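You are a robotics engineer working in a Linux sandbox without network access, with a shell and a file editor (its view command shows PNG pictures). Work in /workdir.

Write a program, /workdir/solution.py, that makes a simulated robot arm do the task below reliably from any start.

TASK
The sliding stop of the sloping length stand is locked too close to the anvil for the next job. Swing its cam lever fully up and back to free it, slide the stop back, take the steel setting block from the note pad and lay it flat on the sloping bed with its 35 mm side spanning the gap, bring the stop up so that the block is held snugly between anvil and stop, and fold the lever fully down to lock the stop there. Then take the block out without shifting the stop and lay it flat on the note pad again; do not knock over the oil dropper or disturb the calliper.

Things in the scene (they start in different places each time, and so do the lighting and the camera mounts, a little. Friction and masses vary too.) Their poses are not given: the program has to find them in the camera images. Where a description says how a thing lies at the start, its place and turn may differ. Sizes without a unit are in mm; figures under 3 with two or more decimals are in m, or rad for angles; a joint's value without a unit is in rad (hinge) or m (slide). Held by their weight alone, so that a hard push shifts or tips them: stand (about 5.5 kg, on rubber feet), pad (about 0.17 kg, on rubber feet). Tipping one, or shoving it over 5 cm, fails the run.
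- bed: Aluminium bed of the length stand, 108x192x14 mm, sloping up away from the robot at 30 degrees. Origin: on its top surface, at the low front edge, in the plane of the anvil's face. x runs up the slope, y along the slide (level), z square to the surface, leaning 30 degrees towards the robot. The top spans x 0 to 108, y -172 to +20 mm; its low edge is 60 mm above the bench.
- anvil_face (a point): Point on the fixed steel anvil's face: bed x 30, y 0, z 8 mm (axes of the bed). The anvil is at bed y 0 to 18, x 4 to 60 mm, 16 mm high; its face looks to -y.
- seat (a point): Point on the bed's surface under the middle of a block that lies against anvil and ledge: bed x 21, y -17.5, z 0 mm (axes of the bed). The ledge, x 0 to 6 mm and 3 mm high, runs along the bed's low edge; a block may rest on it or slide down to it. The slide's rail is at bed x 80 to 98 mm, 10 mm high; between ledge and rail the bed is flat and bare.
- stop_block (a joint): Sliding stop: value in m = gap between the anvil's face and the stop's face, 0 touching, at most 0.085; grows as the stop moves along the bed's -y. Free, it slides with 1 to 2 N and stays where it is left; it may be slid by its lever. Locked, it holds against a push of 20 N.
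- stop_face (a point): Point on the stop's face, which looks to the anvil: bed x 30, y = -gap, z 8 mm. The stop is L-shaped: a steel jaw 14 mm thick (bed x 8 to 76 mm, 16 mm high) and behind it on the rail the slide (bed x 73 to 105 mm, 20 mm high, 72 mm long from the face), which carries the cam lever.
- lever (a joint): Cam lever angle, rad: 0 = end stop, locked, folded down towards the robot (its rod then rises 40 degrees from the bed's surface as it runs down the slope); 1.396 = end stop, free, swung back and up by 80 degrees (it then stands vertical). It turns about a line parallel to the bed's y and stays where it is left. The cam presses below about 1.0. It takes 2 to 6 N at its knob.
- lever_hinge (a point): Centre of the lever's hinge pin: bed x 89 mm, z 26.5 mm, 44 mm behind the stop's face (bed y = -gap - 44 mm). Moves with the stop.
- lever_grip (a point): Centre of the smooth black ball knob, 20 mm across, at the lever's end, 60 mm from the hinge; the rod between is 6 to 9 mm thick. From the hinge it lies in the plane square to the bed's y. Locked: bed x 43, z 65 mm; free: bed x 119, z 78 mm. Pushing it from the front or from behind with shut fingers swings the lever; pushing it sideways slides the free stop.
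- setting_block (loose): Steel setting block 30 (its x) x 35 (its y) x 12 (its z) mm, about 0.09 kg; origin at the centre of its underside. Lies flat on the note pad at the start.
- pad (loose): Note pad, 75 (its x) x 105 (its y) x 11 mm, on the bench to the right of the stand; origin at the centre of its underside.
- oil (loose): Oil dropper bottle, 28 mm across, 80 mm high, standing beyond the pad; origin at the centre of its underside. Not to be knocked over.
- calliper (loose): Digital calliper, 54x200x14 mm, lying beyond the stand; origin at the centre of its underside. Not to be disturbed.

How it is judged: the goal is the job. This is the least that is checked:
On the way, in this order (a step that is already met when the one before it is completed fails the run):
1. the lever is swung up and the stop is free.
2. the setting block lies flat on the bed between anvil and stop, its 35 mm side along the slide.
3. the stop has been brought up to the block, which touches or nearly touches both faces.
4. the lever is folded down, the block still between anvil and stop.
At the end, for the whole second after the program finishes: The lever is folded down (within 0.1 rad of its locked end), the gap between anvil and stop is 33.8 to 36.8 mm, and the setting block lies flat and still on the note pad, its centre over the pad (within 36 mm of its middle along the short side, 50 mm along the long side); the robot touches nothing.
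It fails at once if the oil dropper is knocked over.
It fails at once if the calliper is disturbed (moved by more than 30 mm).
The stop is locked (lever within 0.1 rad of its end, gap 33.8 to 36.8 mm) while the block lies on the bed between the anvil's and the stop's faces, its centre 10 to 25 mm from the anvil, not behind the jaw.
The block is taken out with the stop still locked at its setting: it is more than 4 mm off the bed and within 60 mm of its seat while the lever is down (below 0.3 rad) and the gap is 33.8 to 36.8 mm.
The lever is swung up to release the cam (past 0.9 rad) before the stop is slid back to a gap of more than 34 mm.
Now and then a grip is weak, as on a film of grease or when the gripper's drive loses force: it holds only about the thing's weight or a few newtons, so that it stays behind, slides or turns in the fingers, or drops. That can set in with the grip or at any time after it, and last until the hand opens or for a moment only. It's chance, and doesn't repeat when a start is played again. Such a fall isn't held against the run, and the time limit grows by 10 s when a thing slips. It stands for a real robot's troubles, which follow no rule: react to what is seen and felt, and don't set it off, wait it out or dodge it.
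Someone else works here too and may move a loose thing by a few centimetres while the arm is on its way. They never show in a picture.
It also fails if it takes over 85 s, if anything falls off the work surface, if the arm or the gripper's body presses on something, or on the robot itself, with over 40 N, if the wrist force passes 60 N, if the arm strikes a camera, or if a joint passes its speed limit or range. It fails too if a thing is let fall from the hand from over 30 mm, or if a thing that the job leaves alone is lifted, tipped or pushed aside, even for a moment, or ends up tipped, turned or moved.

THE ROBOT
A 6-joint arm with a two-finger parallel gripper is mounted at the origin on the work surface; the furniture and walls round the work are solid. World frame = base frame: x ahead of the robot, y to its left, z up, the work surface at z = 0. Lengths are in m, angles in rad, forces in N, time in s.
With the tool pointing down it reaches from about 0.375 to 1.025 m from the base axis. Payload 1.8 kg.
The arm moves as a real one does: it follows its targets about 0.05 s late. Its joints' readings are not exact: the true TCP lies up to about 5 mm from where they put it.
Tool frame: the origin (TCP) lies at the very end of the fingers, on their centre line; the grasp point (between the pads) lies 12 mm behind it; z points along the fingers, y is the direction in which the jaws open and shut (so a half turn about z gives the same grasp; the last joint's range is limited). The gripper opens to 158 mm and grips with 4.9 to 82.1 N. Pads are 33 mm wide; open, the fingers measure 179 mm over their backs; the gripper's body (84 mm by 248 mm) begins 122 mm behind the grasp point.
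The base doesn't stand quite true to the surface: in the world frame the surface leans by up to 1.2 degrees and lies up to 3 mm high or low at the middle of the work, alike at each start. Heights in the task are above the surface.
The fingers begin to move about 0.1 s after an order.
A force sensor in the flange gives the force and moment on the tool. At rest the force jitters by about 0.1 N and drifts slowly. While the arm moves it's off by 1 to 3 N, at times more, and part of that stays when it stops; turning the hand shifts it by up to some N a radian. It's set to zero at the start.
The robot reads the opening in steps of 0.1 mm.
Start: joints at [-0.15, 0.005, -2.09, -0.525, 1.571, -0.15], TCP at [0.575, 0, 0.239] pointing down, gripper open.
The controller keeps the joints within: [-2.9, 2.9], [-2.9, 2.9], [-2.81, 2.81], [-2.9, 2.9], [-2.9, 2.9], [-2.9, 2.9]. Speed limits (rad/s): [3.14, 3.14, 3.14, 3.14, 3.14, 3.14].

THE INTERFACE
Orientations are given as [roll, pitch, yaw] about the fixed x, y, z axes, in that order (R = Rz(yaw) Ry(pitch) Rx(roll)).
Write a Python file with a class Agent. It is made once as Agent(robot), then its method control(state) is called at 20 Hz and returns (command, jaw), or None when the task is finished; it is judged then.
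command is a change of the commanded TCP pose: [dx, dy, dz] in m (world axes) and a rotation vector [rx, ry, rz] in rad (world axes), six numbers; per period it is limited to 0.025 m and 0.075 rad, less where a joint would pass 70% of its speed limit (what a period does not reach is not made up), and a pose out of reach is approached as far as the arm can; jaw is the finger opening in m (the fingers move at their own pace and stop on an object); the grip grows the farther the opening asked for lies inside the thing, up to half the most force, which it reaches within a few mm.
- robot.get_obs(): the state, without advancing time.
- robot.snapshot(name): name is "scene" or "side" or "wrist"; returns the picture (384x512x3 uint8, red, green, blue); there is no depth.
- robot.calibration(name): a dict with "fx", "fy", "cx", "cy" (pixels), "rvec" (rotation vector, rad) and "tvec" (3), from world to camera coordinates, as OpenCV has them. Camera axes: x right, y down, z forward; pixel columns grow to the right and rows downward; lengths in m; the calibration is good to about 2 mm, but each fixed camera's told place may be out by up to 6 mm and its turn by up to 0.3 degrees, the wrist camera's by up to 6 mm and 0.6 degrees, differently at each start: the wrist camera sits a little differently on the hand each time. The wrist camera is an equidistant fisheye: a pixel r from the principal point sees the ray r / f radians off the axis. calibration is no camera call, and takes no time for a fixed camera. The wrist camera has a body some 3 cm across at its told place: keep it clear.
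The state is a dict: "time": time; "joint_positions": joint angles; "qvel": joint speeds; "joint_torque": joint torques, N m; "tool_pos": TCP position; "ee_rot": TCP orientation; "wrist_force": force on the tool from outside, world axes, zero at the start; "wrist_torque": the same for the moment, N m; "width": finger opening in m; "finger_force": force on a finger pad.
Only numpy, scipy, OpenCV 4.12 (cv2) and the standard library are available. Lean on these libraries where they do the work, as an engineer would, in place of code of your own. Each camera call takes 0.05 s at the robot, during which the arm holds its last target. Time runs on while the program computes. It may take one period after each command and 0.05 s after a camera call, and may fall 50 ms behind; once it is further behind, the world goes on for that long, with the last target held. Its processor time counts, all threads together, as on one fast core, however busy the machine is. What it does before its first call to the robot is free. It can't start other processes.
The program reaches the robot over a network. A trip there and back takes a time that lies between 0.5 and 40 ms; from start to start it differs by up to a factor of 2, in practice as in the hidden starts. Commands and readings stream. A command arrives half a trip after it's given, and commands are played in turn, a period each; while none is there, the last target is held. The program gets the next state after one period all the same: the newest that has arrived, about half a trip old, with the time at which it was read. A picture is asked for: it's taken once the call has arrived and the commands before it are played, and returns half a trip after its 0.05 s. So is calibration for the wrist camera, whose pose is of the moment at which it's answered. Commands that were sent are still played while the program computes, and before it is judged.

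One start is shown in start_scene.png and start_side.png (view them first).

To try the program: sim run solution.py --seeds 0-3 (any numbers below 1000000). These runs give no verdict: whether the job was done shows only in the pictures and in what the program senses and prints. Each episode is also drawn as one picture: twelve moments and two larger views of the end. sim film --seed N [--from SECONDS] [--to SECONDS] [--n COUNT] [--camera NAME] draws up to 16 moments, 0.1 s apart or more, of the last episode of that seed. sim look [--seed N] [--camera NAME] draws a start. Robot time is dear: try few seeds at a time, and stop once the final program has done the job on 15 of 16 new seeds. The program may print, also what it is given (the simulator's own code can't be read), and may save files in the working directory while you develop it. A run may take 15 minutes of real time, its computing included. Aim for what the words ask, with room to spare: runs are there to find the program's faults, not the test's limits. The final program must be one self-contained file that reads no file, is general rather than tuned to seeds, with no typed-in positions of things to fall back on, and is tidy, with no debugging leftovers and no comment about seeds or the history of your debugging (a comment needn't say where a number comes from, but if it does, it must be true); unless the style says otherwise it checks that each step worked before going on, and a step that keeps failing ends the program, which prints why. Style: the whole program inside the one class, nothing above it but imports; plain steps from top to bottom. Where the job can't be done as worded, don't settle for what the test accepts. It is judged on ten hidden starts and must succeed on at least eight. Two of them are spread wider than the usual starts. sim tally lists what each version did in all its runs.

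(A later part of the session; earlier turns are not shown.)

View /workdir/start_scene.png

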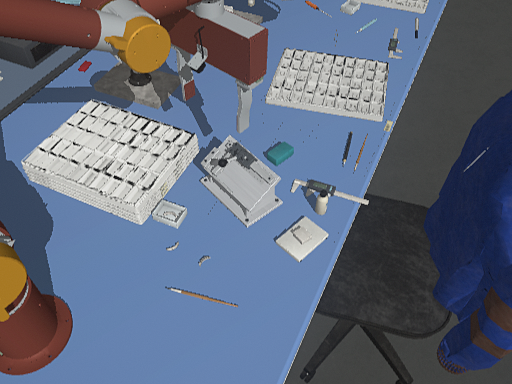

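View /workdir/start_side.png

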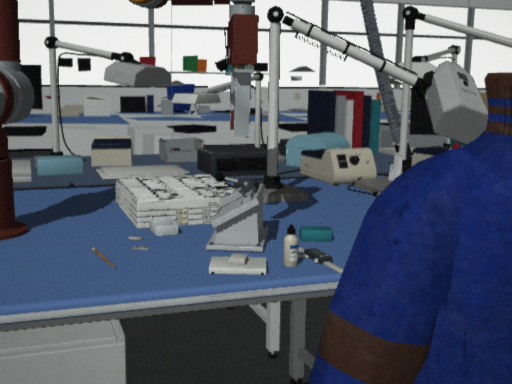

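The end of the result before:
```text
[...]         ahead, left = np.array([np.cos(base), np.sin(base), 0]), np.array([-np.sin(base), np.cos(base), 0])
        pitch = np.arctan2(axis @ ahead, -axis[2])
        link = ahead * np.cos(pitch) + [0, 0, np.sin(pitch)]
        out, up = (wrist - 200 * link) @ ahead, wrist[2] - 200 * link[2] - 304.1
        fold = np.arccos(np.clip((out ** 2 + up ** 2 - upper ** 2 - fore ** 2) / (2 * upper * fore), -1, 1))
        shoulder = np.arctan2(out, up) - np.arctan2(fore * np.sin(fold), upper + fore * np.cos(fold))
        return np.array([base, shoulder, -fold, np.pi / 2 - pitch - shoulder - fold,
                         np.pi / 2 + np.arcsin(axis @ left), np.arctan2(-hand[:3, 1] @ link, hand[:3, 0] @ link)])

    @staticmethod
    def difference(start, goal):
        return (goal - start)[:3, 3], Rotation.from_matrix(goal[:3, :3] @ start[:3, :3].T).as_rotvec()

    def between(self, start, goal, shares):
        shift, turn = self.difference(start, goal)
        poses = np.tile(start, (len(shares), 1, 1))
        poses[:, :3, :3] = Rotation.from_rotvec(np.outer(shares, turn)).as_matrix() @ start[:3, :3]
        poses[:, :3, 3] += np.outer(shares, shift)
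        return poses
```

```bash
cd /workdir && wc -l solution.py && sed -n 1,420p solution.py
```

```bash
cd /workdir && sed -n 420,900p solution.py
```

```text
851 solution.py
from types import SimpleNamespace

import cv2
import numpy as np
from numpy.linalg import inv, norm
from scipy.ndimage import map_coordinates
from scipy.optimize import least_squares
from scipy.spatial.transform import Rotation


class Agent:
    """Sets the stop of the length stand to the setting block; run() lists the steps.

    Lengths are in mm, angles in rad, forces in N. Poses are 4x4 matrices. A step is a generator that
    yields one command per period and raises RuntimeError if it finds that it has not worked.
    """

    SLOPE = np.radians(30)
    FREE = 1.396  # lever angle at its upper end stop
    KNOB_DEPTH = 13.0  # the held knob's centre behind the fingertips
    FOLLOW = 0.3  # share of the lever's turn that the hand makes with it
    OPEN_GAP = 50.0  # gap that leaves room to lay the block in
    FIRM = 25.0  # least finger force of a sound grip
    PAD = np.array([75.0, 105.0, 11.0])
    BLOCK = np.array([30.0, 35.0, 12.0])
    TIP_HEIGHT = 4.2  # fingertips above the block's underside, so that they clear the ledge
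    LEAN = np.radians(35)  # sideways lean of the hand when it reaches into the closed gap
    # Dark screw heads on the anvil, the rail and the base plate, in the bed's axes.
    SCREWS = np.array([[46, 9, 16.8], [18, 9, 16.8], [89, -10, 10.8], [89, -160, 10.8],
                       [-22.5, 11, -40.4], [-22.5, -161, -40.4], [61.7, 11, -90], [61.7, -161, -90]])

    def __init__(self, robot):
        cv2.setNumThreads(1)
        self.robot = robot
        told = robot.calibration("wrist")
        self.read(robot.get_obs())
        self.focal, self.centre = np.array([told["fx"], told["fy"]]), np.array([told["cx"], told["cy"]])
        self.mount = inv(self.pose(1000 * np.ravel(told["tvec"]), np.ravel(told["rvec"])) @ self.hand)
        self.target, self.jaw = self.downward((575, 0, 239), 0), self.width  # the arm's start pose
        self.bed = self.pad = self.oil = self.gap = self.angle = None  # as last seen
        self.block = None  # the block's pose when it was last seen or held
        self.lies_on = None  # "pad", "bed" or "bench" while it is known where the block lies
        self.grip = None  # the hand's pose on the block while it is held
        self.steps = self.run()

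    def control(self, state):
        self.read(state)
        return next(self.steps, None)

    def read(self, state):
        self.hand = self.pose(1000 * np.asarray(state["tool_pos"]),
                              Rotation.from_euler("xyz", state["ee_rot"]).as_rotvec())
        self.force = np.array(state["wrist_force"])
        self.width, self.squeeze = 1000 * state["width"], state["finger_force"]

    # ---------------------------------------------------------------- the job

    def run(self):
        for step in (self.survey, self.open_stop, self.load_block, self.set_stop, self.return_block):
            for _ in range(5):
                try:
                    yield from step()
                    break
                except RuntimeError as trouble:
                    print(f"{step.__name__}: {trouble}.")
            else:
                print(f"Giving up: {step.__name__} keeps failing for the reasons above.")
                return
        print("Done: the stop is locked at the block's length and the block is back on the pad.")

    def survey(self):
        """Calibrate the wrist camera and find the stand, its lever and the pad."""
        if self.bed is None:
            view = self.look()
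            if not (self.calibrate_camera(view) and self.find_stand(view)):
                yield from self.move(self.pose((-25, -25, 0)) @ self.target)
                raise RuntimeError("the finger pads or the stand cannot be made out")
        yield from self.move(self.foot() @ self.downward((0, -100, 235), 0))
        view = self.inspect_stand()
        self.see_lever(view)
        if not self.see_pad(view, self.foot() @ self.pose((40, -310, self.PAD[2])), 175):
            raise RuntimeError("no pad is to be seen to the right of the stand")
        self.block = self.pad

    def open_stop(self):
        """Swing the lever fully up and slide the stop back."""
        rest = yield from self.hold_knob(self.FREE)
        if (yield from self.swing_lever(self.FREE, rest)):
            yield from self.slide_stop(self.OPEN_GAP, 30, rest)
        yield from self.leave_knob()
        if self.angle < self.FREE - 0.1:
            raise RuntimeError("the lever is not fully up")
        if self.gap < self.OPEN_GAP - 4:
            raise RuntimeError("the stop has not slid back")

    def load_block(self):
        """Take the block and lay it on the bed, just above the ledge, in the middle of the gap."""
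        seat = self.pose((24, -self.gap / 2, 0))
        yield from self.find_block()
        if self.lies_on in ("pad", "bench"):
            leans = [lean for lean in np.linspace(0, self.LEAN, 8)
                     if self.joints(self.over(seat) @ self.grip_pose(lean))[2] > -2.78]
            yield from self.pick_up(min(leans, default=self.LEAN), self.over(seat))
        if self.grip is not None:
            yield from self.carry([self.over(seat)])
            self.inspect_stand(3)
            yield from self.put_down(self.bed @ seat)
            yield from self.find_block()
        if self.lies_on != "bed":
            raise RuntimeError("the block has not stayed on the bed")

    def set_stop(self):
        """Bring the stop up to the block and, still pressing it there, fold the lever fully down."""
        clamped = self.angle < 1.15
        snug = self.angle < 0.8 and abs(self.gap - self.BLOCK[1]) < 1.1
        rest = yield from self.hold_knob(self.FREE if clamped and not snug else 0)
        if not snug and (not clamped or (yield from self.swing_lever(self.FREE, rest))):
            met = self.gap > 43 and (yield from self.slide_stop(41, 20, rest))
            met = met or (yield from self.slide_stop(31, 8, rest))
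            snug = met and abs(self.held_lever()[0] - self.BLOCK[1]) < 3
        folded = snug and (yield from self.swing_lever(0, rest))
        yield from self.leave_knob()
        if not snug:
            raise RuntimeError("the stop was not felt to meet the block at its full length")
        if abs(self.gap - self.BLOCK[1]) > 1.7:
            raise RuntimeError(f"the stop stands at {self.gap:.1f} mm")
        if folded:
            yield from self.hover_over_gap()
        if not folded or self.angle > 0.12:
            raise RuntimeError("the lever is not fully down")

    def return_block(self):
        """Lift the block out of the gap and lay it on the middle of the pad."""
        yield from self.find_block()
        if self.lies_on == "bed":
            yield from self.take_out()
        elif self.lies_on and not self.well_on_pad():
            yield from self.pick_up(0, self.pad)
        if self.grip is not None:
            turns = np.arange(0, 2 * np.pi, np.pi / 6)
            yield from self.carry([self.pad @ self.pose((0, 0, 22), (0, 0, turn)) for turn in turns])
            self.see_pad(self.look(), self.pad, 63)
            place = self.target @ inv(self.grip)
            place[:3, 3] = self.pad[:3, 3]
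            yield from self.put_down(place)
            if self.rate_block(self.look(), place) > 0.45:
                self.lies_on = "pad"
            yield from self.find_block()
        if not self.well_on_pad():
            raise RuntimeError("the block does not lie on the pad")

    # ---------------------------------------------------------------- working the lever

    def hold_knob(self, end):
        """Grip the knob from its sides for a swing to an end; return the wrist force before the grip.

        The knob creeps between the pads as it turns, so it is gripped off centre to leave room for that.
        """
        yield from self.travel(self.at_knob(self.gap, self.angle, 45), 50)
        self.see_lever(self.inspect_stand())
        # Small angles can hardly be told apart from above; a lever that is to be raised lies at its end.
        self.angle = 0.0 if end and self.angle < 0.2 else np.clip(self.angle, 0, self.FREE)
        room = self.pose((end - self.angle) * np.array([-2.5, 0, 1.5]))
        yield from self.move(self.at_knob(self.gap, self.angle) @ room, speed=100, settle=True)
        rest = self.force
        if not (yield from self.close_fingers(20)):
            yield from self.leave_knob()
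            raise RuntimeError("the fingers do not hold the knob")
        return rest

    def swing_lever(self, end, rest):
        """Lead the knob along its arc, yielding across it; tell whether the end stop was felt.

        At the upper end a small rise in force must do, as a hard push there would tip the stand.
        """
        sense, side = (1 if end else -1), self.bed[:3, 1]
        pace, drags = 0.0, [2.0] * 12
        for _ in range(160):
            angle = self.held_lever()[1]
            left = sense * (end - angle)
            if left < -0.25 or self.width < 14:
                break
            rise = np.radians(40) + np.clip(angle, 0, self.FREE)
            along = sense * self.bed[:3, :3] @ [np.sin(rise), 0, np.cos(rise)]
            push = self.force - rest
            drags.append(-push @ along)
            enough = min(np.median(drags[-12:-4]) + 2.5, 9) if end and left < 0.12 else 15
            if min(drags[-2:]) > enough:
                yield self.command(self.pose(-2 * along) @ self.target)
                return left < 0.12
            press = 3.5 * side if not end and angle > 0.5 else 0
            pace = min(pace + 0.3, 1.8, max(0.55, 10 * (left - 0.08)))
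            shift = (pace * along + self.yielding(push, np.cross(along, side), 0.03)
                     + self.yielding(push + press, side, 0.08))
            knob = self.apply(self.target, (0, 0, -self.KNOB_DEPTH))
            turn = sense * self.FOLLOW * pace / 60 * side
            yield self.command(self.pose(knob + shift, turn) @ self.pose(-knob) @ self.target)
        return False

    def slide_stop(self, gap, speed, rest):
        """Slide the free stop by its knob towards a gap; tell whether it ran against something."""
        sense = np.sign(gap - self.held_lever()[0])
        along = -sense * self.bed[:3, 1]
        for _ in range(80):
            push = self.force - rest
            if -push @ along > 6 + speed / 10:
                return True
            if sense * (gap - self.held_lever()[0]) < 0:
                break
            shift = along * speed / 20 + sum(self.yielding(push, self.bed[:3, axis], 0.04) for axis in (0, 2))
            yield self.command(self.pose(shift) @ self.target)
        return False

    def held_lever(self):
        """The gap and the lever's angle, going by where the hand holds the knob."""
        x, y, z = self.apply(inv(self.bed) @ self.hand, (0, 0, -self.KNOB_DEPTH))
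        return -44 - y, np.arctan2(z - 26.5, 89 - x) - np.radians(40)

    def leave_knob(self):
        yield from self.wait(2)
        yield from self.open_fingers(60)
        yield from self.move(self.target @ self.pose((0, 0, -45)))
        self.see_lever(self.inspect_stand())

    def inspect_stand(self, least=4):
        """Look at the stand and return the view; search anew if fewer screws than the least are in place."""
        view, before = self.look(), self.bed
        if not self.refine_stand(view, 0.002, least):
            self.find_stand(view)
        if norm(self.apply(self.bed - before, self.SCREWS), axis=1).max() > 8:
            if self.lies_on == "bed":
                self.block = self.bed @ inv(before) @ self.block
            raise RuntimeError("the stand has been moved")
        return view

    # ---------------------------------------------------------------- handling the block

    def find_block(self):
        """Unless it is known where the block is, look for it around its last known place."""
        if self.lies_on or self.grip is not None:
            return
        x, y, _ = self.apply(inv(self.foot()), self.block[:3, 3])
        if x > -25 and y > -100:
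            yield from self.travel(self.foot() @ self.downward((-10, -20, 225), 0, 0.1), 110)
            view = self.inspect_stand()
            self.see_lever(view)
            contrast, block = self.block_in_gap(view)
            if contrast > 0.07:
                self.block, self.lies_on = block, "bed"
                return
        bench = self.foot() @ self.pose((min(x, -50) if y > -190 else x, y, 0))
        at_pad = norm((self.block - self.pad)[:2, 3]) < 70
        spot = (*self.pad[:2, 3], 160) if at_pad else (*bench[:2, 3], 230)
        views = []
        for yaw in (-0.15, -0.85):
            yield from self.travel(self.downward(spot, yaw) @ self.pose((70 if at_pad else 20, 0, 0)), 158)
            views.append(self.look())
        self.see_pad(views[-1], self.pad, 63)
        if at_pad:
            self.see_oil(views[0])
        if self.see_block(views, self.pad, self.PAD[:2] / 2, self.PAD[:2] / 2 - 4, 0.38):
            self.lies_on = "pad"
            return
        rim = self.rim(self.pose((0, 0, 9)), 33, 33, 8)
        for score, patch in self.match(views[-1], views[-1].pale, bench, *rim, (130, 130, 0.8), (4, 4, 0.2), 3):
            if score > 0.65 and self.see_block(views, patch, (60, 60), (10, 10), 0.52):
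                self.lies_on = "bench"
                return
        raise RuntimeError("the block is not to be seen")

    def well_on_pad(self):
        offset = self.apply(inv(self.pad), self.block[:3, 3])[:2]
        return self.lies_on == "pad" and all(abs(offset) < self.PAD[:2] / 2 - 15)

    def pick_up(self, least_lean, goal):
        """Lift the block off a level surface, with the grip that gives the best way to its goal."""
        def cost(hand, grip):
            leaning = 300 * (1 + grip[2, 2])
            return self.cost([hand, *self.way_round(hand, goal @ grip, grip, 140)]) + leaning

        options = [(self.block @ self.pose(turn=(0, 0, turn)) @ grip, grip)
                   for turn in (0, np.pi) for flip in (0, np.pi)
                   for grip in (self.grip_pose(least_lean, flip), self.grip_pose(self.LEAN, flip))]
        hand, grip = min(options, key=lambda option: cost(*option))
        self.jaw, self.lies_on = 56, None
        yield from self.move(self.pose((0, 0, 90)) @ hand, self.pose((0, 0, 18)) @ hand, settle=True)
        self.check_block_unmoved()
        yield from self.grasp_block(hand @ inv(grip), grip)
        yield from self.move(self.pose((0, 0, 20)) @ self.target, speed=60)
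        if self.squeeze < self.FIRM:
            yield from self.put_down(hand @ inv(grip))
            raise RuntimeError("the grip has gone weak")

    def check_block_unmoved(self):
        view = self.look()
        here = self.rate_block(view, self.block)
        if here < 0.45 and norm((self.block - self.pad)[:3, 3]) < 70:
            before, half = self.pad, self.PAD[:2] / 2
            self.see_pad(view, before, 63)
            elsewhere = self.fit_block(view, self.pad, half, self.pad, half - 4, np.arange(0, np.pi, 0.09))[0]
            if elsewhere > here + 0.15 or norm((self.pad - before)[:3, 3]) > 10:
                raise RuntimeError("the block has been moved")

    def hover_over_gap(self):
        """Hold the open, leaning hand just above the block in the closed gap, and look from there."""
        grip = self.grip_pose(self.LEAN)
        way = [self.foot() @ self.pose((10, -10, 165)) @ grip, self.over(self.snug_seat()) @ grip]
        self.jaw = 50
        distance = norm((way[1] - self.target)[:3, 3])
        if distance > 50:
            yield from self.move(*way, settle=True)
        elif distance > 7:
            yield from self.move(way[1], speed=60, settle=True)
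        self.see_lever(self.inspect_stand(3))

    def take_out(self):
        """Reach into the closed gap with the corners of the pads and lift the block clear of it."""
        yield from self.hover_over_gap()
        rest, self.lies_on = self.force, None
        yield from self.grasp_block(self.bed @ self.snug_seat(), self.grip_pose(self.LEAN))
        rises = np.minimum(0.2 * np.arange(1, 24), 1)
        for rise, height in zip(rises, rises.cumsum()):
            self.lies_on = "bed" if height < 14 else None  # from this low it would slip back into its seat
            shift = rise * self.bed[:3, :3] @ [0.2, 0, 1] + self.yielding(self.force - rest, self.bed[:3, 1], 0.05)
            yield self.command(self.pose(shift) @ self.target)

    def grasp_block(self, block, grip):
        """Feel for the surface beside the block, rise to the gripping height and close on its short side."""
        start = self.target
        height = yield from self.lower(block @ grip, block[:3, 2], back=self.TIP_HEIGHT + 0.5)
        if height > 4 or not (yield from self.close_fingers(self.BLOCK[0])):
            width = self.width
            yield from self.open_fingers(50)
            yield from self.move(start, speed=60)
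            raise RuntimeError(f"the fingers got no firm grip across the block's short side (opening {width:.1f} mm)")
        self.grip = grip

    def carry(self, places):
        """Take the held block by the best way to the handiest of some poses."""
        ways = [self.way_round(self.target, place @ self.grip, self.grip, height)
                for place in places for height in (100, 140, 180)]
        yield from self.move(*min(ways, key=self.cost), settle=True)

    def put_down(self, block):
        """Lower the held block to a pose until it touches, let go and lift the hand off it."""
        yield from self.lower(block @ self.grip, block[:3, 2], back=0.8)
        # On the slope the block follows the lower finger: ease it down to the ledge, then open past that.
        self.grip = None
        for opening in range(28, 42, 2):
            self.jaw = opening
            yield from self.wait(1)
        yield from self.open_fingers(56)
        yield from self.move(self.pose(8 * block[:3, 2] + [0, 0, 12]) @ self.target, speed=80)

    def snug_seat(self):
        """The block's pose in the closed gap, in the bed's axes."""
        return self.pose((np.clip(self.apply(inv(self.bed), self.block[:3, 3])[0], 21.5, 40), -self.BLOCK[1] / 2, 0))

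    def over(self, seat):
        """The block's pose just clear of anvil and stop, above a seat in the bed's axes."""
        return self.bed @ seat @ self.pose((6, 0, 20))

    def way_round(self, start, goal, grip, height):
        """Hand poses that take the block round the front of the stand, from one hand pose to another."""
        def way_out(hand):
            block = inv(self.foot()) @ hand @ inv(grip)
            if block[2, 2] < 0.97:  # over the bed: come level first, so that the arm does not fold too far
                return [self.pose((10, -18, 122)), self.pose((-52, -18, max(height, 120)))]
            block[:3, 3] = min(block[0, 3], -52), max(block[1, 3], -245), height - 10
            return [block]

        return [self.foot() @ block @ grip for block in way_out(start) + way_out(goal)[::-1]] + [goal]

    # ---------------------------------------------------------------- moving

    def command(self, goal):
        """The command that takes the target to a goal. Notices if the block has left the fingers."""
        if self.grip is not None:
            self.block = self.hand @ inv(self.grip)
            if self.width < self.BLOCK[0] - 5:
                self.grip = None
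                raise RuntimeError("the block has slipped from the fingers")
        shift, turn = self.difference(self.target, goal)
        self.target = goal
        return np.r_[shift / 1000, turn], self.jaw / 1000

    def wait(self, periods):
        for _ in range(periods):
            yield self.command(self.target)

    def travel(self, goal, opening):
        """Take the empty hand to a goal, over the top of the lever if the way passes near it."""
        start, end = inv(self.foot()) @ self.target, inv(self.foot()) @ goal
        way = []
        if start[2, 3] < 130:
            # Get clear first, and straighten up so that the arm does not fold too far.
            tilt = max(np.arctan2(start[0, 2], -start[2, 2]), 0)
            start[:3, :3], start[2, 3] = self.pose(turn=(0, tilt, 0))[:3, :3] @ start[:3, :3], 150
            yield from self.move(self.foot() @ start)
        knob = self.apply(inv(self.foot()) @ self.bed, self.knob(self.gap, self.angle))
        line = np.linspace(start[:3, 3], end[:3, 3], 20) - knob
        if any((norm(line[:, :2], axis=1) < opening / 2 + 45) & (line[:, 2] < 22)):
            way = [self.pose((0, 0, max(knob[2] + 40 - pose[2, 3], 0))) @ pose for pose in (start, end)]
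            way[0][:3, :3] = self.between(start, end, [0.4])[0, :3, :3]
        self.jaw = opening
        yield from self.move(*[self.foot() @ pose for pose in way], goal)

    def move(self, *goals, speed=300, settle=False):
        """Move smoothly through the goals; back away and complain if the hand runs into something."""
        poses = np.pad(self.path(goals, speed), ((4, 8), (0, 0), (0, 0)), mode="edge")
        rest, trail = self.force, [self.hand] * 4
        for first in range(len(poses) - 5):
            trail.append(self.hand)
            if norm(self.force - rest) > 7 + speed / 50 + 8 * norm(self.difference(trail[0], self.hand)[1]):
                yield self.command(trail[-2])
                yield self.command(trail[-4])
                yield from self.wait(6)
                raise RuntimeError("the hand has run into something")
            yield self.command(self.mean_pose(poses[first:first + 6]))
        for _ in range(14 if settle else 0):
```

```text
        for _ in range(14 if settle else 0):
            if norm((self.target - self.hand)[:3, 3]) > 0.5:
                yield from self.wait(1)
        if settle and norm((self.target - self.hand)[:3, 3]) > 2.5:
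            # Make up for what the controller has cut from the commands at its limits.
            yield from self.wait(6)
            self.target = self.hand
            yield from self.move(goals[-1], speed=50)
            yield from self.wait(8)

    def lower(self, goal, upward, back):
        """Descend on a goal until something is felt and stand back from it; return its height over the goal."""
        height = (self.target - goal)[:3, 3] @ upward
        above = self.pose(height * upward) @ goal
        if norm((above - self.target)[:3, 3]) > 1.5:
            yield from self.move(self.pose(-2 * upward) @ above, speed=80)
            height -= 2
        pushes = [self.force @ upward] * 4
        while height > -12:
            pushes.append(self.force @ upward)
            if pushes[-1] - np.median(pushes[-14:]) > (3 if height < 4 else 5):
                height = (self.hand - goal)[:3, 3] @ upward
                for share in (0.4, 0.7, 1, 1):
                    yield self.command(self.pose((height + share * back) * upward) @ goal)
                return height
            height -= min(0.2 * (len(pushes) - 4), np.clip(0.12 * height, 0.4, 1.1))
            yield self.command(self.pose(height * upward) @ goal)
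        yield from self.move(above, speed=60)
        raise RuntimeError("nothing was felt where a surface was seen")

    def close_fingers(self, size):
        """Close on a thing, letting the hand centre itself; tell whether it is held firmly and has that size."""
        rest = self.force
        for _ in range(3):
            for opening in np.r_[[size + 6] * 5, np.arange(size + 5, size - 3, -1), [size - 10] * 6]:
                self.jaw = opening
                yield self.command(self.pose(self.yielding(self.force - rest, self.target[:3, 1], 0.05)) @ self.target)
            if not size - 3.5 < self.width < size + 2:
                break
            if self.squeeze > self.FIRM:
                return True
        return False

    def open_fingers(self, opening):
        self.grip, self.jaw = None, opening
        yield from self.wait(6)

    def path(self, goals, speed):
        """Hand poses, a period apart, through the goals within the limits of speed."""
        poses = [self.target]
        for goal in goals:
            start, shares = poses[-1], np.linspace(0, 1, 9)
            shift, turn = self.difference(start, goal)
            angles = np.unwrap([self.joints(pose) for pose in self.between(start, goal, shares)], axis=0)
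            least = max(norm(shift) / speed, norm(turn) / 1.35, 0.01) / 8
            times = np.r_[0, np.maximum(abs(np.diff(angles, axis=0)).max(axis=1) / 1.8, least).cumsum()]
            moments = np.linspace(0, times[-1], int(times[-1] * 20) + 2)[1:]
            poses += list(self.between(start, goal, np.interp(moments, times, shares)))
        return np.array(poses)

    def cost(self, goals):
        """Periods that a way takes, plus penalties for nearing a joint's limit or an obstacle."""
        poses = self.path(goals, 300)
        angles = np.unwrap([self.joints(pose) for pose in [*poses[::2], poses[-1]]], axis=0)
        excess = (abs(angles) - [2.8, 2.8, 2.795, 2.88, 2.8, 2.75]).clip(0).max(axis=0).sum()
        body = np.mgrid[-55:56:55, -124:125:31, -134:-133].reshape(3, -1).T
        fingers = np.mgrid[-17:18:34, -38:39:76, -120:1:20].reshape(3, -1).T
        points = np.vstack([self.apply(pose, np.r_[body, fingers]) for pose in inv(self.foot()) @ poses[:3:-2]])
        knob = self.apply(inv(self.foot()) @ self.bed, self.knob(self.gap, self.angle))
        oil = self.apply(inv(self.foot()), self.oil[:3, 3])
        obstacles = (((-10, -172, 0), (50, -100, 90)), ((50, -172, 0), (108, -100, 135)),  # the stand's right half
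                     (knob - [10, 10, 100], knob + 10), (oil - [24, 24, 0], oil + [24, 24, 85]))
        nearness = sum((20 - norm(points - np.clip(points, *box), axis=1)).clip(0).max() for box in obstacles)
        return len(poses) + 5000 * excess + 10 * nearness

    @staticmethod
    def yielding(force, direction, gain):
        """The shift in one period with which the hand gives way to a force along a direction."""
        push = force @ direction
        return direction * np.sign(push) * np.clip(gain * (abs(push) - 1.5), 0, 0.6)

    # ---------------------------------------------------------------- seeing

    def look(self):
        """Take a wrist picture, together with the hand's pose."""
        image = self.robot.snapshot("wrist").astype(np.float32)
        self.read(self.robot.get_obs())
        red, blue = image[..., 0], image[..., 2]
        off_bench = np.clip(1.6 - 10 * (blue - red) / (blue + red + 10), 0, 1)
        light = np.log(image.mean(axis=2) + 10)
        return SimpleNamespace(image=image, hand=self.hand, width=self.width, light=light,
                               off_bench=off_bench, pale=off_bench * np.clip((light - 3.9) / 0.8, 0, 1))

    def calibrate_camera(self, view):
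        """Correct the camera's place on the hand from the outlines of the two red finger pads."""
        told = self.mount
        spread = np.array([3, 3, 3, 0.005, 0.005, 0.005])
        face, back = view.width / 2 + 0.25, view.width / 2 + 2.65
        corners = np.array([[14.8, back, -3], [14.8, back, -45.7], [-14.8, back, -45.7],
                            [-14.8, face, -45.7], [-14.8, face, -3], [14.8, face, -3]])
        points, along = [], []
        for side in (-1, 1):
            for a, b in corners[[[0, 1], [1, 2], [3, 4], [4, 5]]] * [1, side, 1]:
                points += [a + t * (b - a) for t in np.linspace(0.15, 0.85, 14)]
                along += [0.01 * side * (b - a)] * 14
        points = np.array(points)

        def pixels(change, spots=points):
            return self.to_pixels(self.apply(inv(told @ self.pose(change[:3], change[3:])), spots))

        change = np.zeros(6)
        outward = (pixels(change, points + along) - pixels(change)) @ [[0, -1], [1, 0]]
        outward /= norm(outward, axis=1, keepdims=True)

        # Roughly: shift each outline until it has red inside it and none outside.
        smooth = cv2.GaussianBlur(view.image, (0, 0), 0.7)
        redness = np.clip((smooth[..., 0] - smooth[..., 1]) / (smooth[..., 1] + 10), 0, 0.4)
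        shifts = np.mgrid[-22:23, -22:23].reshape(2, -1).T
        tried = pixels(change) + shifts[:, None]
        score = self.sample(redness, tried - 2 * outward) - self.sample(redness, tried + 2 * outward)
        best = score.reshape(len(shifts), 2, -1).sum(axis=2).argmax(axis=0)
        seen = pixels(change) + np.repeat(shifts[best], len(points) // 2, axis=0)
        change = least_squares(lambda c: np.r_[(pixels(c) - seen).ravel() / 4, c / spread], change).x

        # Finely: pull the outlines onto the steepest step from dark to light.
        offsets = np.arange(-2.5, 2.51, 0.1)
        for _ in range(2):
            across = pixels(change)[:, None] + offsets[:, None] * outward[:, None]
            rise = (self.sample(smooth[..., 1], across + outward[:, None] / 2, order=3)
                    - self.sample(smooth[..., 1], across - outward[:, None] / 2, order=3))
            seen = across[np.arange(len(points)), rise.argmax(axis=1)]
            miss = ((pixels(change) - seen) * outward).sum(axis=1)
            weight = 1.3 / np.hypot(1, miss / (0.1 + 2 * np.median(abs(miss))))
            change = least_squares(
                lambda c: np.r_[weight * ((pixels(c) - seen) * outward).sum(axis=1), c / spread], change).x
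        if np.median(abs(miss)) > 0.8:
            return False
        self.mount = told @ self.pose(change[:3], change[3:])
        return True

    def find_stand(self, view):
        """Search the bench for the stand's outline, then for its screws; tell whether it was found."""
        known = self.bed
        around = self.pose((*view.hand[:2, 3], 0)) if known is None else self.foot()
        foot_to_bed = self.pose((0, 0, 60), (0, -self.SLOPE, 0))
        top = self.rim(foot_to_bed @ self.pose((54, -76, 0)), 108, 192, 7)
        plate = self.rim(self.pose((49, -75, 12)), 114, 188, 7)
        rough = self.match(view, view.off_bench, around, np.vstack([top[0], plate[0]]), np.r_[top[1], plate[1]],
                           (190, 170, 0.7) if known is None else (70, 70, 0.4), (10, 10, 0.1), 4)
        spots = cv2.GaussianBlur(np.minimum(self.dark_spots(view), 0.7), (0, 0), 1.2)
        fine = [self.match(view, spots, foot, self.apply(foot_to_bed, self.SCREWS), np.ones(8),
                           (18, 18, 0.15), (1.5, 1.5, 0.015))[0] for _, foot in rough]
        self.bed = max(fine, key=lambda found: found[0])[1] @ foot_to_bed
        if self.refine_stand(view, 0.012 if known is None else 0.005, 4):
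            return True
        self.bed = known
        return False

    def refine_stand(self, view, turn_spread, least):
        """Fit the bed's pose to the screw heads; tell whether enough of them agree."""
        spots = self.dark_spots(view)
        peaks = (spots == cv2.dilate(spots, np.ones((5, 5)))) & (spots > 0.22)
        row, col = np.argwhere(peaks[1:-1, 1:-1]).T + 1

        def summit(before, here, after):
            return (before - after) / (2 * (before - 2 * here + after) - 1e-9)

        found = np.c_[col + summit(*(spots[row, col + k] for k in (-1, 0, 1))),
                      row + summit(*(spots[row + k, col] for k in (-1, 0, 1)))]

        # Leave out the screws that the bed hides, wholly or in part.
        eye = self.apply(inv(self.bed), (view.hand @ self.mount)[:3, 3])
        sight = np.linspace(self.SCREWS, eye, 200)
        screws = self.SCREWS[~(abs(sight - [54, -76, -7]) < [59, 101, 8]).all(axis=2).any(axis=0)]

        def pixels(change):
            return self.project(view, self.bed @ self.pose(change[:3], change[3:]), screws)

        change = np.zeros(6)
        apart = found - pixels(change)[:, None]
        shifts = np.vstack([[0, 0], apart[norm(apart, axis=2) < 10]])
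        shift = min(shifts, key=lambda s: np.minimum(norm(apart - s, axis=2).min(axis=1), 4).sum())
        spread = np.repeat([1 + 200 * turn_spread, turn_spread], 3)
        for radius in (4, 2, 1):
            distance = norm(found - shift - pixels(change)[:, None], axis=2)
            near = distance.min(axis=1) < radius
            seen, shift = found[distance.argmin(axis=1)], 0
            change = least_squares(lambda c: np.r_[(pixels(c) - seen)[near].ravel() / 0.2, c / spread],
                                   change, loss="soft_l1", x_scale=spread).x
        if near.sum() >= least:
            self.bed = self.bed @ self.pose(change[:3], change[3:])
        return near.sum() >= least

    def see_lever(self, view):
        """Find the gap and the lever's angle at which a dark ball best fits the picture."""
        gap, angle = np.mgrid[0:86:0.25, -0.1:1.55:0.02].reshape(2, -1)
        centre = self.apply(inv(view.hand @ self.mount) @ self.bed, self.knob(gap, angle))
        radius = self.focal[0] * 10 / norm(centre, axis=1)[:, None, None]
        turn = np.linspace(0, 2 * np.pi, 16, endpoint=False)
        ring, middle = np.c_[np.cos(turn), np.sin(turn)], self.to_pixels(centre)[:, None]
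        light = cv2.GaussianBlur(view.light, (0, 0), 0.8)
        inside = self.sample(light, middle + (radius - 1.1) * ring)
        outside = self.sample(light, middle + (radius + 0.6) * ring)
        best = (np.tanh(outside - inside) - 0.3 * inside).mean(axis=1).argmax()
        self.gap, self.angle = gap[best], angle[best]

    def see_pad(self, view, around, reach):
        """Look for the pad's top within reach of a pose at that height; tell whether it was found."""
        rim = self.rim(np.eye(4), *self.PAD[:2], 5)
        pad = self.match(view, view.pale, around, *rim, (reach, reach, 1.56), (7, 7, 0.12))[0][1]
        rim = self.rim(np.eye(4), *self.PAD[:2], 2.5)
        score, pad = self.match(view, view.pale, pad, *rim, (7, 7, 0.12), (1, 1, 0.02))[0]
        if score > 0.5:
            self.pad = pad
        return score > 0.5

    def see_oil(self, view):
        """Find the foot of the oil dropper, seen from above as a small disc on the bench beyond the pad."""
        turn = np.linspace(0, 2 * np.pi, 12, endpoint=False)
        rings = [np.c_[radius * np.cos(turn), radius * np.sin(turn), np.full(12, 35)] for radius in (10, 25)]
        beyond = self.pose(self.pad[:3, 3] + [130, 20, -self.PAD[2]])
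        self.oil = self.match(view, view.off_bench, beyond, np.vstack(rings), np.repeat([1, -1], 12),
                              (110, 110, 0), (3, 3, 1))[0][1]

    def see_block(self, views, surface, half_size, reach, least):
        """Look for the block within reach of a rectangular surface's middle; tell whether all views show it."""
        guesses = [self.fit_block(view, surface, half_size, surface, reach, np.radians(np.arange(0, 180, 5)))[1]
                   for view in views]
        fits = [[self.fit_block(view, surface, half_size, guess, (5, 5), quarter + np.radians(np.arange(-4, 5)))
                 for view in views] for guess in guesses for quarter in (0, np.pi / 2)]
        scores, poses = zip(*max(fits, key=lambda fit: sum(score for score, _ in fit)))
        found = np.mean(scores) > least and min(scores) > least - 0.15
        if found:
            self.block = self.mean_pose(poses)
        return found

    def block_in_gap(self, view):
        """Look for the two straight edges of the block's upper side across the gap, just above the ledge.

        Returns their contrast, in brightness or hue, and the block's pose.
        """
        xs, ys = np.arange(20, 26.1, 0.5), np.arange(2 - max(self.gap, self.BLOCK[1]), -2)
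        colour = np.log(cv2.GaussianBlur(view.image, (0, 0), 0.7) + 10)
        contrast = 0
        for height in (0, self.BLOCK[2]):
            edge = np.stack(np.broadcast_arrays(xs[:, None] + self.BLOCK[0] / 2, ys, height), axis=-1)
            above, below = (self.project(view, self.bed, edge + [side, 0, 0]).astype(np.float32) for side in (2, -2))
            step = cv2.remap(colour, above, None, cv2.INTER_LINEAR) - cv2.remap(colour, below, None, cv2.INTER_LINEAR)
            step = cv2.blur(step, (7, 1))
            contrast = contrast + norm(step + 2 * (step - step.mean(axis=2, keepdims=True)), axis=2) / 2
        along = np.percentile(np.lib.stride_tricks.sliding_window_view(contrast, 29, axis=1), 15, axis=2)
        row, col = np.unravel_index(along.argmax(), along.shape)
        return along[row, col], self.bed @ self.pose((xs[row], ys[col + 14], 0))

    def rate_block(self, view, block):
        """How well the picture shows the block at about this pose."""
        return self.fit_block(view, block, (99, 99), block, (5, 5), np.radians(np.arange(-6, 7, 2)))[0]

    def fit_block(self, view, surface, half_size, guess, reach, turns):
        """Shift and turn a guess at the block's pose on a surface; return the best score and pose."""
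        eye = self.apply(inv(surface), (view.hand @ self.mount)[:3, 3])
        guess = inv(surface) @ guess
        start, scale = guess[:2, 3], 2
        span, border = int(max(reach) * scale), 32 * scale
        half = span + border

        # A plan view at the height of the block's top, in which its foot is shifted towards the camera.
        grid = np.moveaxis(np.mgrid[-half:half + 1, -half:half + 1][::-1], 0, -1) / scale
        top = np.dstack([grid + start, np.full(grid.shape[:2], self.BLOCK[2])])
        light = self.sample(view.light, self.project(view, surface, top))
        beneath = eye[:2] + (grid + start - eye[:2]) * eye[2] / (eye[2] - self.BLOCK[2])
        on_surface = (abs(beneath) < np.subtract(half_size, 2)).all(axis=2).astype(np.float32)

        fits = []
        for turn in turns + np.arctan2(guess[1, 0], guess[0, 0]):
            axes = self.pose(turn=(0, 0, turn))[:2, :2]
            turned, valid = (cv2.warpAffine(picture, np.c_[axes, half - axes @ [half, half]], light.shape,
                                            flags=cv2.INTER_LINEAR | cv2.WARP_INVERSE_MAP,
                                            borderMode=cv2.BORDER_REPLICATE) for picture in (light, on_surface))
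            foot = np.clip((eye[:2] - start) @ axes * self.BLOCK[2] / eye[2], -10, 10)
            score = (self.edge_score(turned, valid, self.BLOCK[:2], foot, scale, border)
                     + self.edge_score(turned.T, valid.T, self.BLOCK[1::-1], foot[::-1], scale, border).T)
            shifts = grid[border:-border, border:-border] @ axes.T
            score[(abs(shifts) > reach).any(axis=2)] = -np.inf
            best = np.unravel_index(score.argmax(), score.shape)
            fits.append((score[best], surface @ self.pose((*(start + shifts[best]), 0), (0, 0, turn))))
        return max(fits, key=lambda fit: fit[0])

    @staticmethod
    def edge_score(light, valid, size, foot, scale, border):
        """For each place in a plan view, rate the evidence for the block's left and right sides.

        A side turned to the camera must show as a dark band. A side turned away may show as the edge
        of a shadow, as a faint step, or not at all. No edge may run on past the corners.
        """
        def along(evidence, x, y, length):
            total = cv2.blur(evidence, (1, int(length * scale) | 1))
            row, col = border + round(y * scale), border + round(x * scale)
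            return total[row:row - 2 * border, col:col - 2 * border] * length

        smooth = cv2.GaussianBlur(light, (0, 0), 0.8, sigmaY=1.3)
        slope, askew = cv2.Sobel(smooth, -1, 1, 0, ksize=1), cv2.Sobel(smooth, -1, 0, 1, ksize=1)
        strength = cv2.dilate(np.hypot(slope, 2 * askew), np.ones((3, 5)))
        step = valid * slope / (strength + 0.03)
        score = -0.5 * along(cv2.blur(abs(step), (int(size[0] - 5) * scale, 1)), 0, 0, size[1] - 5)
        for side in (-1, 1):
            fall, rise = np.maximum(-side * step, 0), np.maximum(side * step, 0)
            x, shown = side * size[0] / 2, float(np.clip(side * foot[0] - 0.5, 0, 1))
            edge = fall + (1 - shown) * rise / (1 + np.square(np.square(strength / 0.12)))
            score += (1 + shown) * along(edge, x, 0, size[1])
            score += shown * (along(rise, x + foot[0], foot[1], size[1]) - 0.6 * size[1])
            for end in (-1, 1):
                score -= (1 + shown) * along(edge, x, end * (size[1] / 2 + 3.5), 5)
        return score / 130

    def match(self, view, picture, frame, points, weights, reach, step, count=1):
        """Slide and turn weighted points in a frame's plane; return the best distinct (score, pose)s."""
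        xs, ys, turns = (np.arange(-r, r + s / 2, s) for r, s in zip(reach, step))
        shifts = np.stack(np.meshgrid(xs, ys, [0]), axis=-1).reshape(-1, 3)
        scores = np.array([
            self.sample(picture, self.project(view, frame, self.apply(self.pose(turn=(0, 0, turn)), points)
                                              + shifts[:, None])) @ weights for turn in turns])
        found = []
        for _ in range(count):
            turn, place = np.unravel_index(scores.argmax(), scores.shape)
            found.append((scores[turn, place], frame @ self.pose(shifts[place], (0, 0, turns[turn]))))
            scores[:, norm(shifts - shifts[place], axis=1) < 2 * step[0]] = -np.inf
        return found

    def rim(self, frame, length, width, margin):
        """Points just inside (positive weight) and just outside (negative weight) a rectangle."""
        points, weights = [], []
        for side in (-1, 1):
            for share in (-0.4, -0.14, 0.14, 0.4):
                for out in (-1, 1):
                    points += [(side * (length / 2 + out * margin), share * width, 0),
                               (share * length, side * (width / 2 + out * margin), 0)]
                    weights += [-out / 16] * 2
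        return self.apply(frame, points), np.array(weights)

    @staticmethod
    def dark_spots(view):
        disc = cv2.getStructuringElement(cv2.MORPH_ELLIPSE, (11, 11))
        hollows = cv2.morphologyEx(cv2.GaussianBlur(view.light, (0, 0), 0.7), cv2.MORPH_BLACKHAT, disc)
        return cv2.GaussianBlur(hollows, (0, 0), 1.3)

    # ---------------------------------------------------------------- geometry

    def foot(self):
        """The bed's frame without its slope, lowered to the bench."""
        return self.bed @ inv(self.pose((0, 0, 60), (0, -self.SLOPE, 0)))

    def at_knob(self, gap, angle, clear=0.0):
        """The hand's pose with the knob between its pads, or drawn back from there."""
        tilt = np.interp(norm(self.apply(self.bed, self.knob(30, 0))[:2]), (400, 480), (0, 0.3))  # within reach
        hand = self.downward(self.knob(gap, angle), 0, tilt - self.FOLLOW * angle - self.SLOPE)
        return self.bed @ hand @ self.pose((0, 0, self.KNOB_DEPTH - clear))

    @staticmethod
    def knob(gap, angle):
        """Centre of the lever's knob in the bed's axes."""
        rise = np.radians(40) + angle
        return np.stack([89 - 60 * np.cos(rise), -44 - gap, 26.5 + 60 * np.sin(rise)], axis=-1)

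    def project(self, view, frame, points):
        return self.to_pixels(self.apply(inv(view.hand @ self.mount) @ frame, points))

    def to_pixels(self, points):
        """Equidistant fisheye projection of points in the camera's axes."""
        off_axis = np.hypot(points[..., :1], points[..., 1:2]) + 1e-9
        return self.centre + self.focal * points[..., :2] * (np.arctan2(off_axis, points[..., 2:]) / off_axis)

    @staticmethod
    def sample(picture, pixels, order=1):
        return map_coordinates(picture, [pixels[..., 1], pixels[..., 0]], order=order, mode="nearest")

    @staticmethod
    def pose(shift=(0, 0, 0), turn=(0, 0, 0)):
        matrix = np.eye(4)
        matrix[:3, :3], matrix[:3, 3] = Rotation.from_rotvec(turn).as_matrix(), shift
        return matrix

    def mean_pose(self, poses):
        poses = np.asarray(poses)
        return self.pose(poses[:, :3, 3].mean(axis=0), Rotation.from_matrix(poses[:, :3, :3]).mean().as_rotvec())

    @staticmethod
    def apply(pose, points):
        return np.asarray(points) @ pose[:3, :3].T + pose[:3, 3]

    def grip_pose(self, lean, flip=0.0):
        """The hand's pose on the block, in the block's axes, leaning towards +y about the jaws' axis.

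        A leaning hand holds the block by the corners of its pads. These fit between anvil and stop with
        room to spare, and the arm need not fold as far. Without the flip the camera is on the -y side.
        """
        depth = 16 - self.TIP_HEIGHT
        corner = (min(depth / np.tan(lean + 1e-9), 33 * np.cos(lean)) - depth * np.tan(lean)) / 2
        corner -= 1.5 * np.sin(lean)  # brings the gripped patch nearer to the block's centre of mass
        return (self.pose((0, corner, self.TIP_HEIGHT), (-lean, 0, 0)) @ self.pose((0, -16.5, 0))
                @ self.downward((0, 0, 0), flip - np.pi / 2))

    def downward(self, place, yaw, tilt=0.0):
        """A hand pose that points down, turned by yaw, then tipped forward by tilt."""
        return self.pose(place, Rotation.from_euler("xzy", (np.pi, yaw, -tilt)).as_rotvec())

    @staticmethod
    def joints(hand):
        """Joint angles for a hand pose, in the posture that the arm starts in."""
        upper, fore = 451.7, 423.0
        axis = hand[:3, 2]
        wrist = hand[:3, 3] - 305.3 * axis
        base = np.arctan2(wrist[1], wrist[0]) - np.arcsin(86.2 / max(norm(wrist[:2]), 87))
        ahead, left = np.array([np.cos(base), np.sin(base), 0]), np.array([-np.sin(base), np.cos(base), 0])
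        pitch = np.arctan2(axis @ ahead, -axis[2])
        link = ahead * np.cos(pitch) + [0, 0, np.sin(pitch)]
        out, up = (wrist - 200 * link) @ ahead, wrist[2] - 200 * link[2] - 304.1
        fold = np.arccos(np.clip((out ** 2 + up ** 2 - upper ** 2 - fore ** 2) / (2 * upper * fore), -1, 1))
        shoulder = np.arctan2(out, up) - np.arctan2(fore * np.sin(fold), upper + fore * np.cos(fold))
        return np.array([base, shoulder, -fold, np.pi / 2 - pitch - shoulder - fold,
                         np.pi / 2 + np.arcsin(axis @ left), np.arctan2(-hand[:3, 1] @ link, hand[:3, 0] @ link)])

    @staticmethod
    def difference(start, goal):
        return (goal - start)[:3, 3], Rotation.from_matrix(goal[:3, :3] @ start[:3, :3].T).as_rotvec()

    def between(self, start, goal, shares):
        shift, turn = self.difference(start, goal)
        poses = np.tile(start, (len(shares), 1, 1))
        poses[:, :3, :3] = Rotation.from_rotvec(np.outer(shares, turn)).as_matrix() @ start[:3, :3]
        poses[:, :3, 3] += np.outer(shares, shift)
        return poses
```

```bash
cd /workdir && awk 'length>120' solution.py | wc -l; md5sum solution.py; time sim run solution.py --seeds 200-203
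```

```text
0
ddaab92468d09a5aaaae9ef216a43f97  solution.py
seed 200: ran (55.54 s, 2.03 s of it while the program computed)
  peaks (forces smoothed over 0.04 s; joint_speed as a share of its limit): {'wrist_N': 20.42, 'joint_speed': 0.57}
  printed:
    Done: the stop is locked at the block's length and the block is back on the pad.
seed 201: ran (56.13 s, 1.83 s of it while the program computed)
  peaks (forces smoothed over 0.04 s; joint_speed as a share of its limit): {'wrist_N': 20.49, 'joint_speed': 0.58}
  printed:
    Done: the stop is locked at the block's length and the block is back on the pad.
seed 202: ran (58.05 s, 1.82 s of it while the program computed)
  peaks (forces smoothed over 0.04 s; joint_speed as a share of its limit): {'wrist_N': 20.32, 'joint_speed': 0.56}
  printed:
    Done: the stop is locked at the block's length and the block is back on the pad.
seed 203: ran (61.75 s, 2.6 s of it while the program computed)
  peaks (forces smoothed over 0.04 s; joint_speed as a share of its limit): {'wrist_N': 20.21, 'joint_speed': 0.58}; upsets: ['stand was moved 23 mm at 2.0 s']
  printed:
    open_stop: the stand has been moved.
    Done: the stop is locked at the block's length and the block is back on the pad.
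seed 200 drawn, picture: /workdir/pics/film_27_200.png
seed 201 drawn, picture: /workdir/pics/film_27_201.png
seed 202 drawn, picture: /workdir/pics/film_27_202.png
seed 203 drawn, picture: /workdir/pics/film_27_203.png
4 run

real	1m28.184s
user	0m0.044s
sys	0m0.000s
```

View /workdir/pics/film_27_200.png

```bash
cd /workdir && python3 -c "
import cv2;print(cv2.imread('pics/film_27_200.png').shape)"
```

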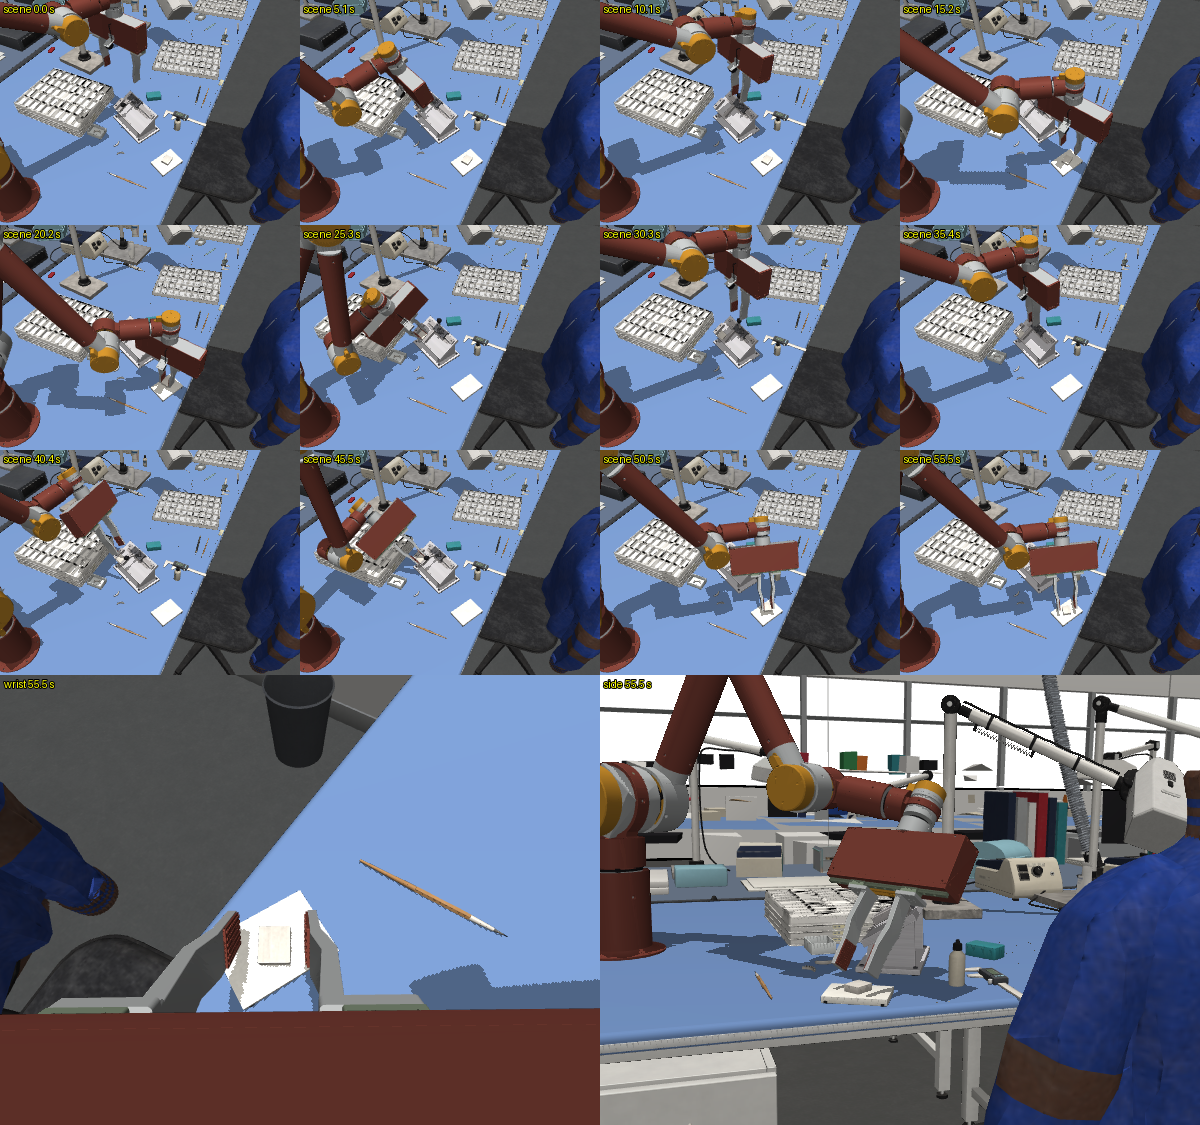

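```text
(1125, 1200, 3)
```

```bash
cd /workdir && sim run solution.py --seeds 204-207; cat > ends.py <<'E'
import sys,cv2,glob,numpy as np
rows=[]
for s in sys.argv[1:]:
    f=sorted(glob.glob(f'pics/film_*_{s}.png'))[-1]
    im=cv2.imread(f)[675:]
    a=np.hstack([im[150:360,150:450],im[170:380,740:1080]])
    a=cv2.resize(a,None,fx=1.2,fy=1.2);cv2.putText(a,s,(5,22),0,0.8,(0,255,255),2);rows.append(a)
cv2.imwrite('ends.png',np.vstack([np.hstack(rows[i:i+2]) for i in range(0,len(rows),2)]))
E
python3 ends.py $(seq 200 207)
```

View /workdir/ends.png

```text
seed 204: ran (56.56 s, 1.83 s of it while the program computed)
  peaks (forces smoothed over 0.04 s; joint_speed as a share of its limit): {'wrist_N': 20.44, 'joint_speed': 0.58}
  printed:
    Done: the stop is locked at the block's length and the block is back on the pad.
seed 205: ran (62.17 s, 1.62 s of it while the program computed)
  peaks (forces smoothed over 0.04 s; joint_speed as a share of its limit): {'wrist_N': 18.12, 'joint_speed': 0.57}; upsets: ['stand was moved 21 mm at 1.8 s']
  printed:
    open_stop: the stand has been moved.
    Done: the stop is locked at the block's length and the block is back on the pad.
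seed 206: ran (56.59 s, 1.78 s of it while the program computed)
  peaks (forces smoothed over 0.04 s; joint_speed as a share of its limit): {'wrist_N': 20.68, 'joint_speed': 0.58}; upsets: ['stand was moved 22 mm at 2.0 s']
  printed:
    open_stop: the stand has been moved.
    Done: the stop is locked at the block's length and the block is back on the pad.
seed 207: ran (56.24 s, 1.8 s of it while the program computed)
  peaks (forces smoothed over 0.04 s; joint_speed as a share of its limit): {'wrist_N': 18.12, 'joint_speed': 0.56}; upsets: ['stand was moved 16 mm at 0.6 s']
  printed:
    survey: the stand has been moved.
    Done: the stop is locked at the block's length and the block is back on the pad.
seed 204 drawn, picture: /workdir/pics/film_31_204.png
seed 205 drawn, picture: /workdir/pics/film_31_205.png
seed 206 drawn, picture: /workdir/pics/film_31_206.png
seed 207 drawn, picture: /workdir/pics/film_31_207.png
4 run
```

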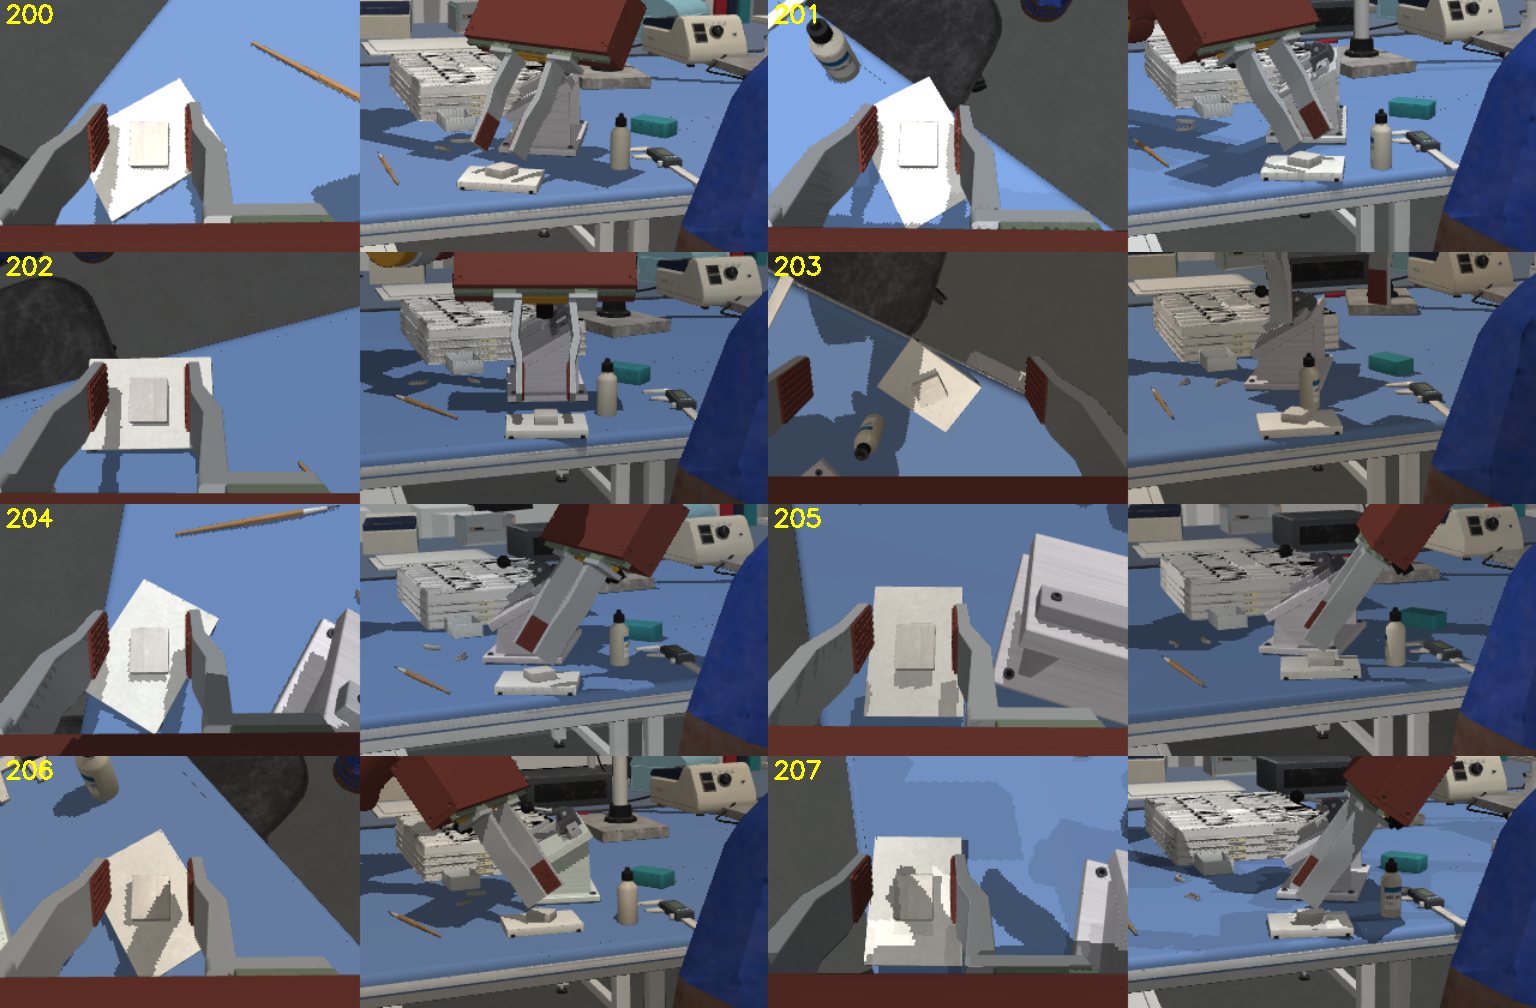

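```bash
cd /workdir && sim run solution.py --seeds 208-211
```

```text
seed 208: ran (57.16 s, 2.07 s of it while the program computed)
  peaks (forces smoothed over 0.04 s; joint_speed as a share of its limit): {'wrist_N': 18.35, 'joint_speed': 0.57}
  printed:
    Done: the stop is locked at the block's length and the block is back on the pad.
seed 209: ran (55.45 s, 1.87 s of it while the program computed)
  peaks (forces smoothed over 0.04 s; joint_speed as a share of its limit): {'wrist_N': 21.0, 'joint_speed': 0.58}
  printed:
    Done: the stop is locked at the block's length and the block is back on the pad.
seed 210: ran (60.13 s, 2.12 s of it while the program computed)
  peaks (forces smoothed over 0.04 s; joint_speed as a share of its limit): {'wrist_N': 19.4, 'joint_speed': 0.57}; upsets: ['stand was moved 23 mm at 1.6 s']
  printed:
    open_stop: the stand has been moved.
    Done: the stop is locked at the block's length and the block is back on the pad.
seed 211: ran (24.67 s, 1.79 s of it while the program computed)
  peaks (forces smoothed over 0.04 s; joint_speed as a share of its limit): {'wrist_N': 2.81, 'joint_speed': 0.47}; upsets: ['stand was moved 22 mm at 2.0 s']
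  printed:
    open_stop: the fingers do not hold the knob.
    open_stop: the fingers do not hold the knob.
    open_stop: the fingers do not hold the knob.
    open_stop: the fingers do not hold the knob.
    open_stop: the fingers do not hold the knob.
    Giving up: open_stop keeps failing for the reasons above.
seed 208 drawn, picture: /workdir/pics/film_35_208.png
seed 209 drawn, picture: /workdir/pics/film_35_209.png
seed 210 drawn, picture: /workdir/pics/film_35_210.png
seed 211 drawn, picture: /workdir/pics/film_35_211.png
4 run
```

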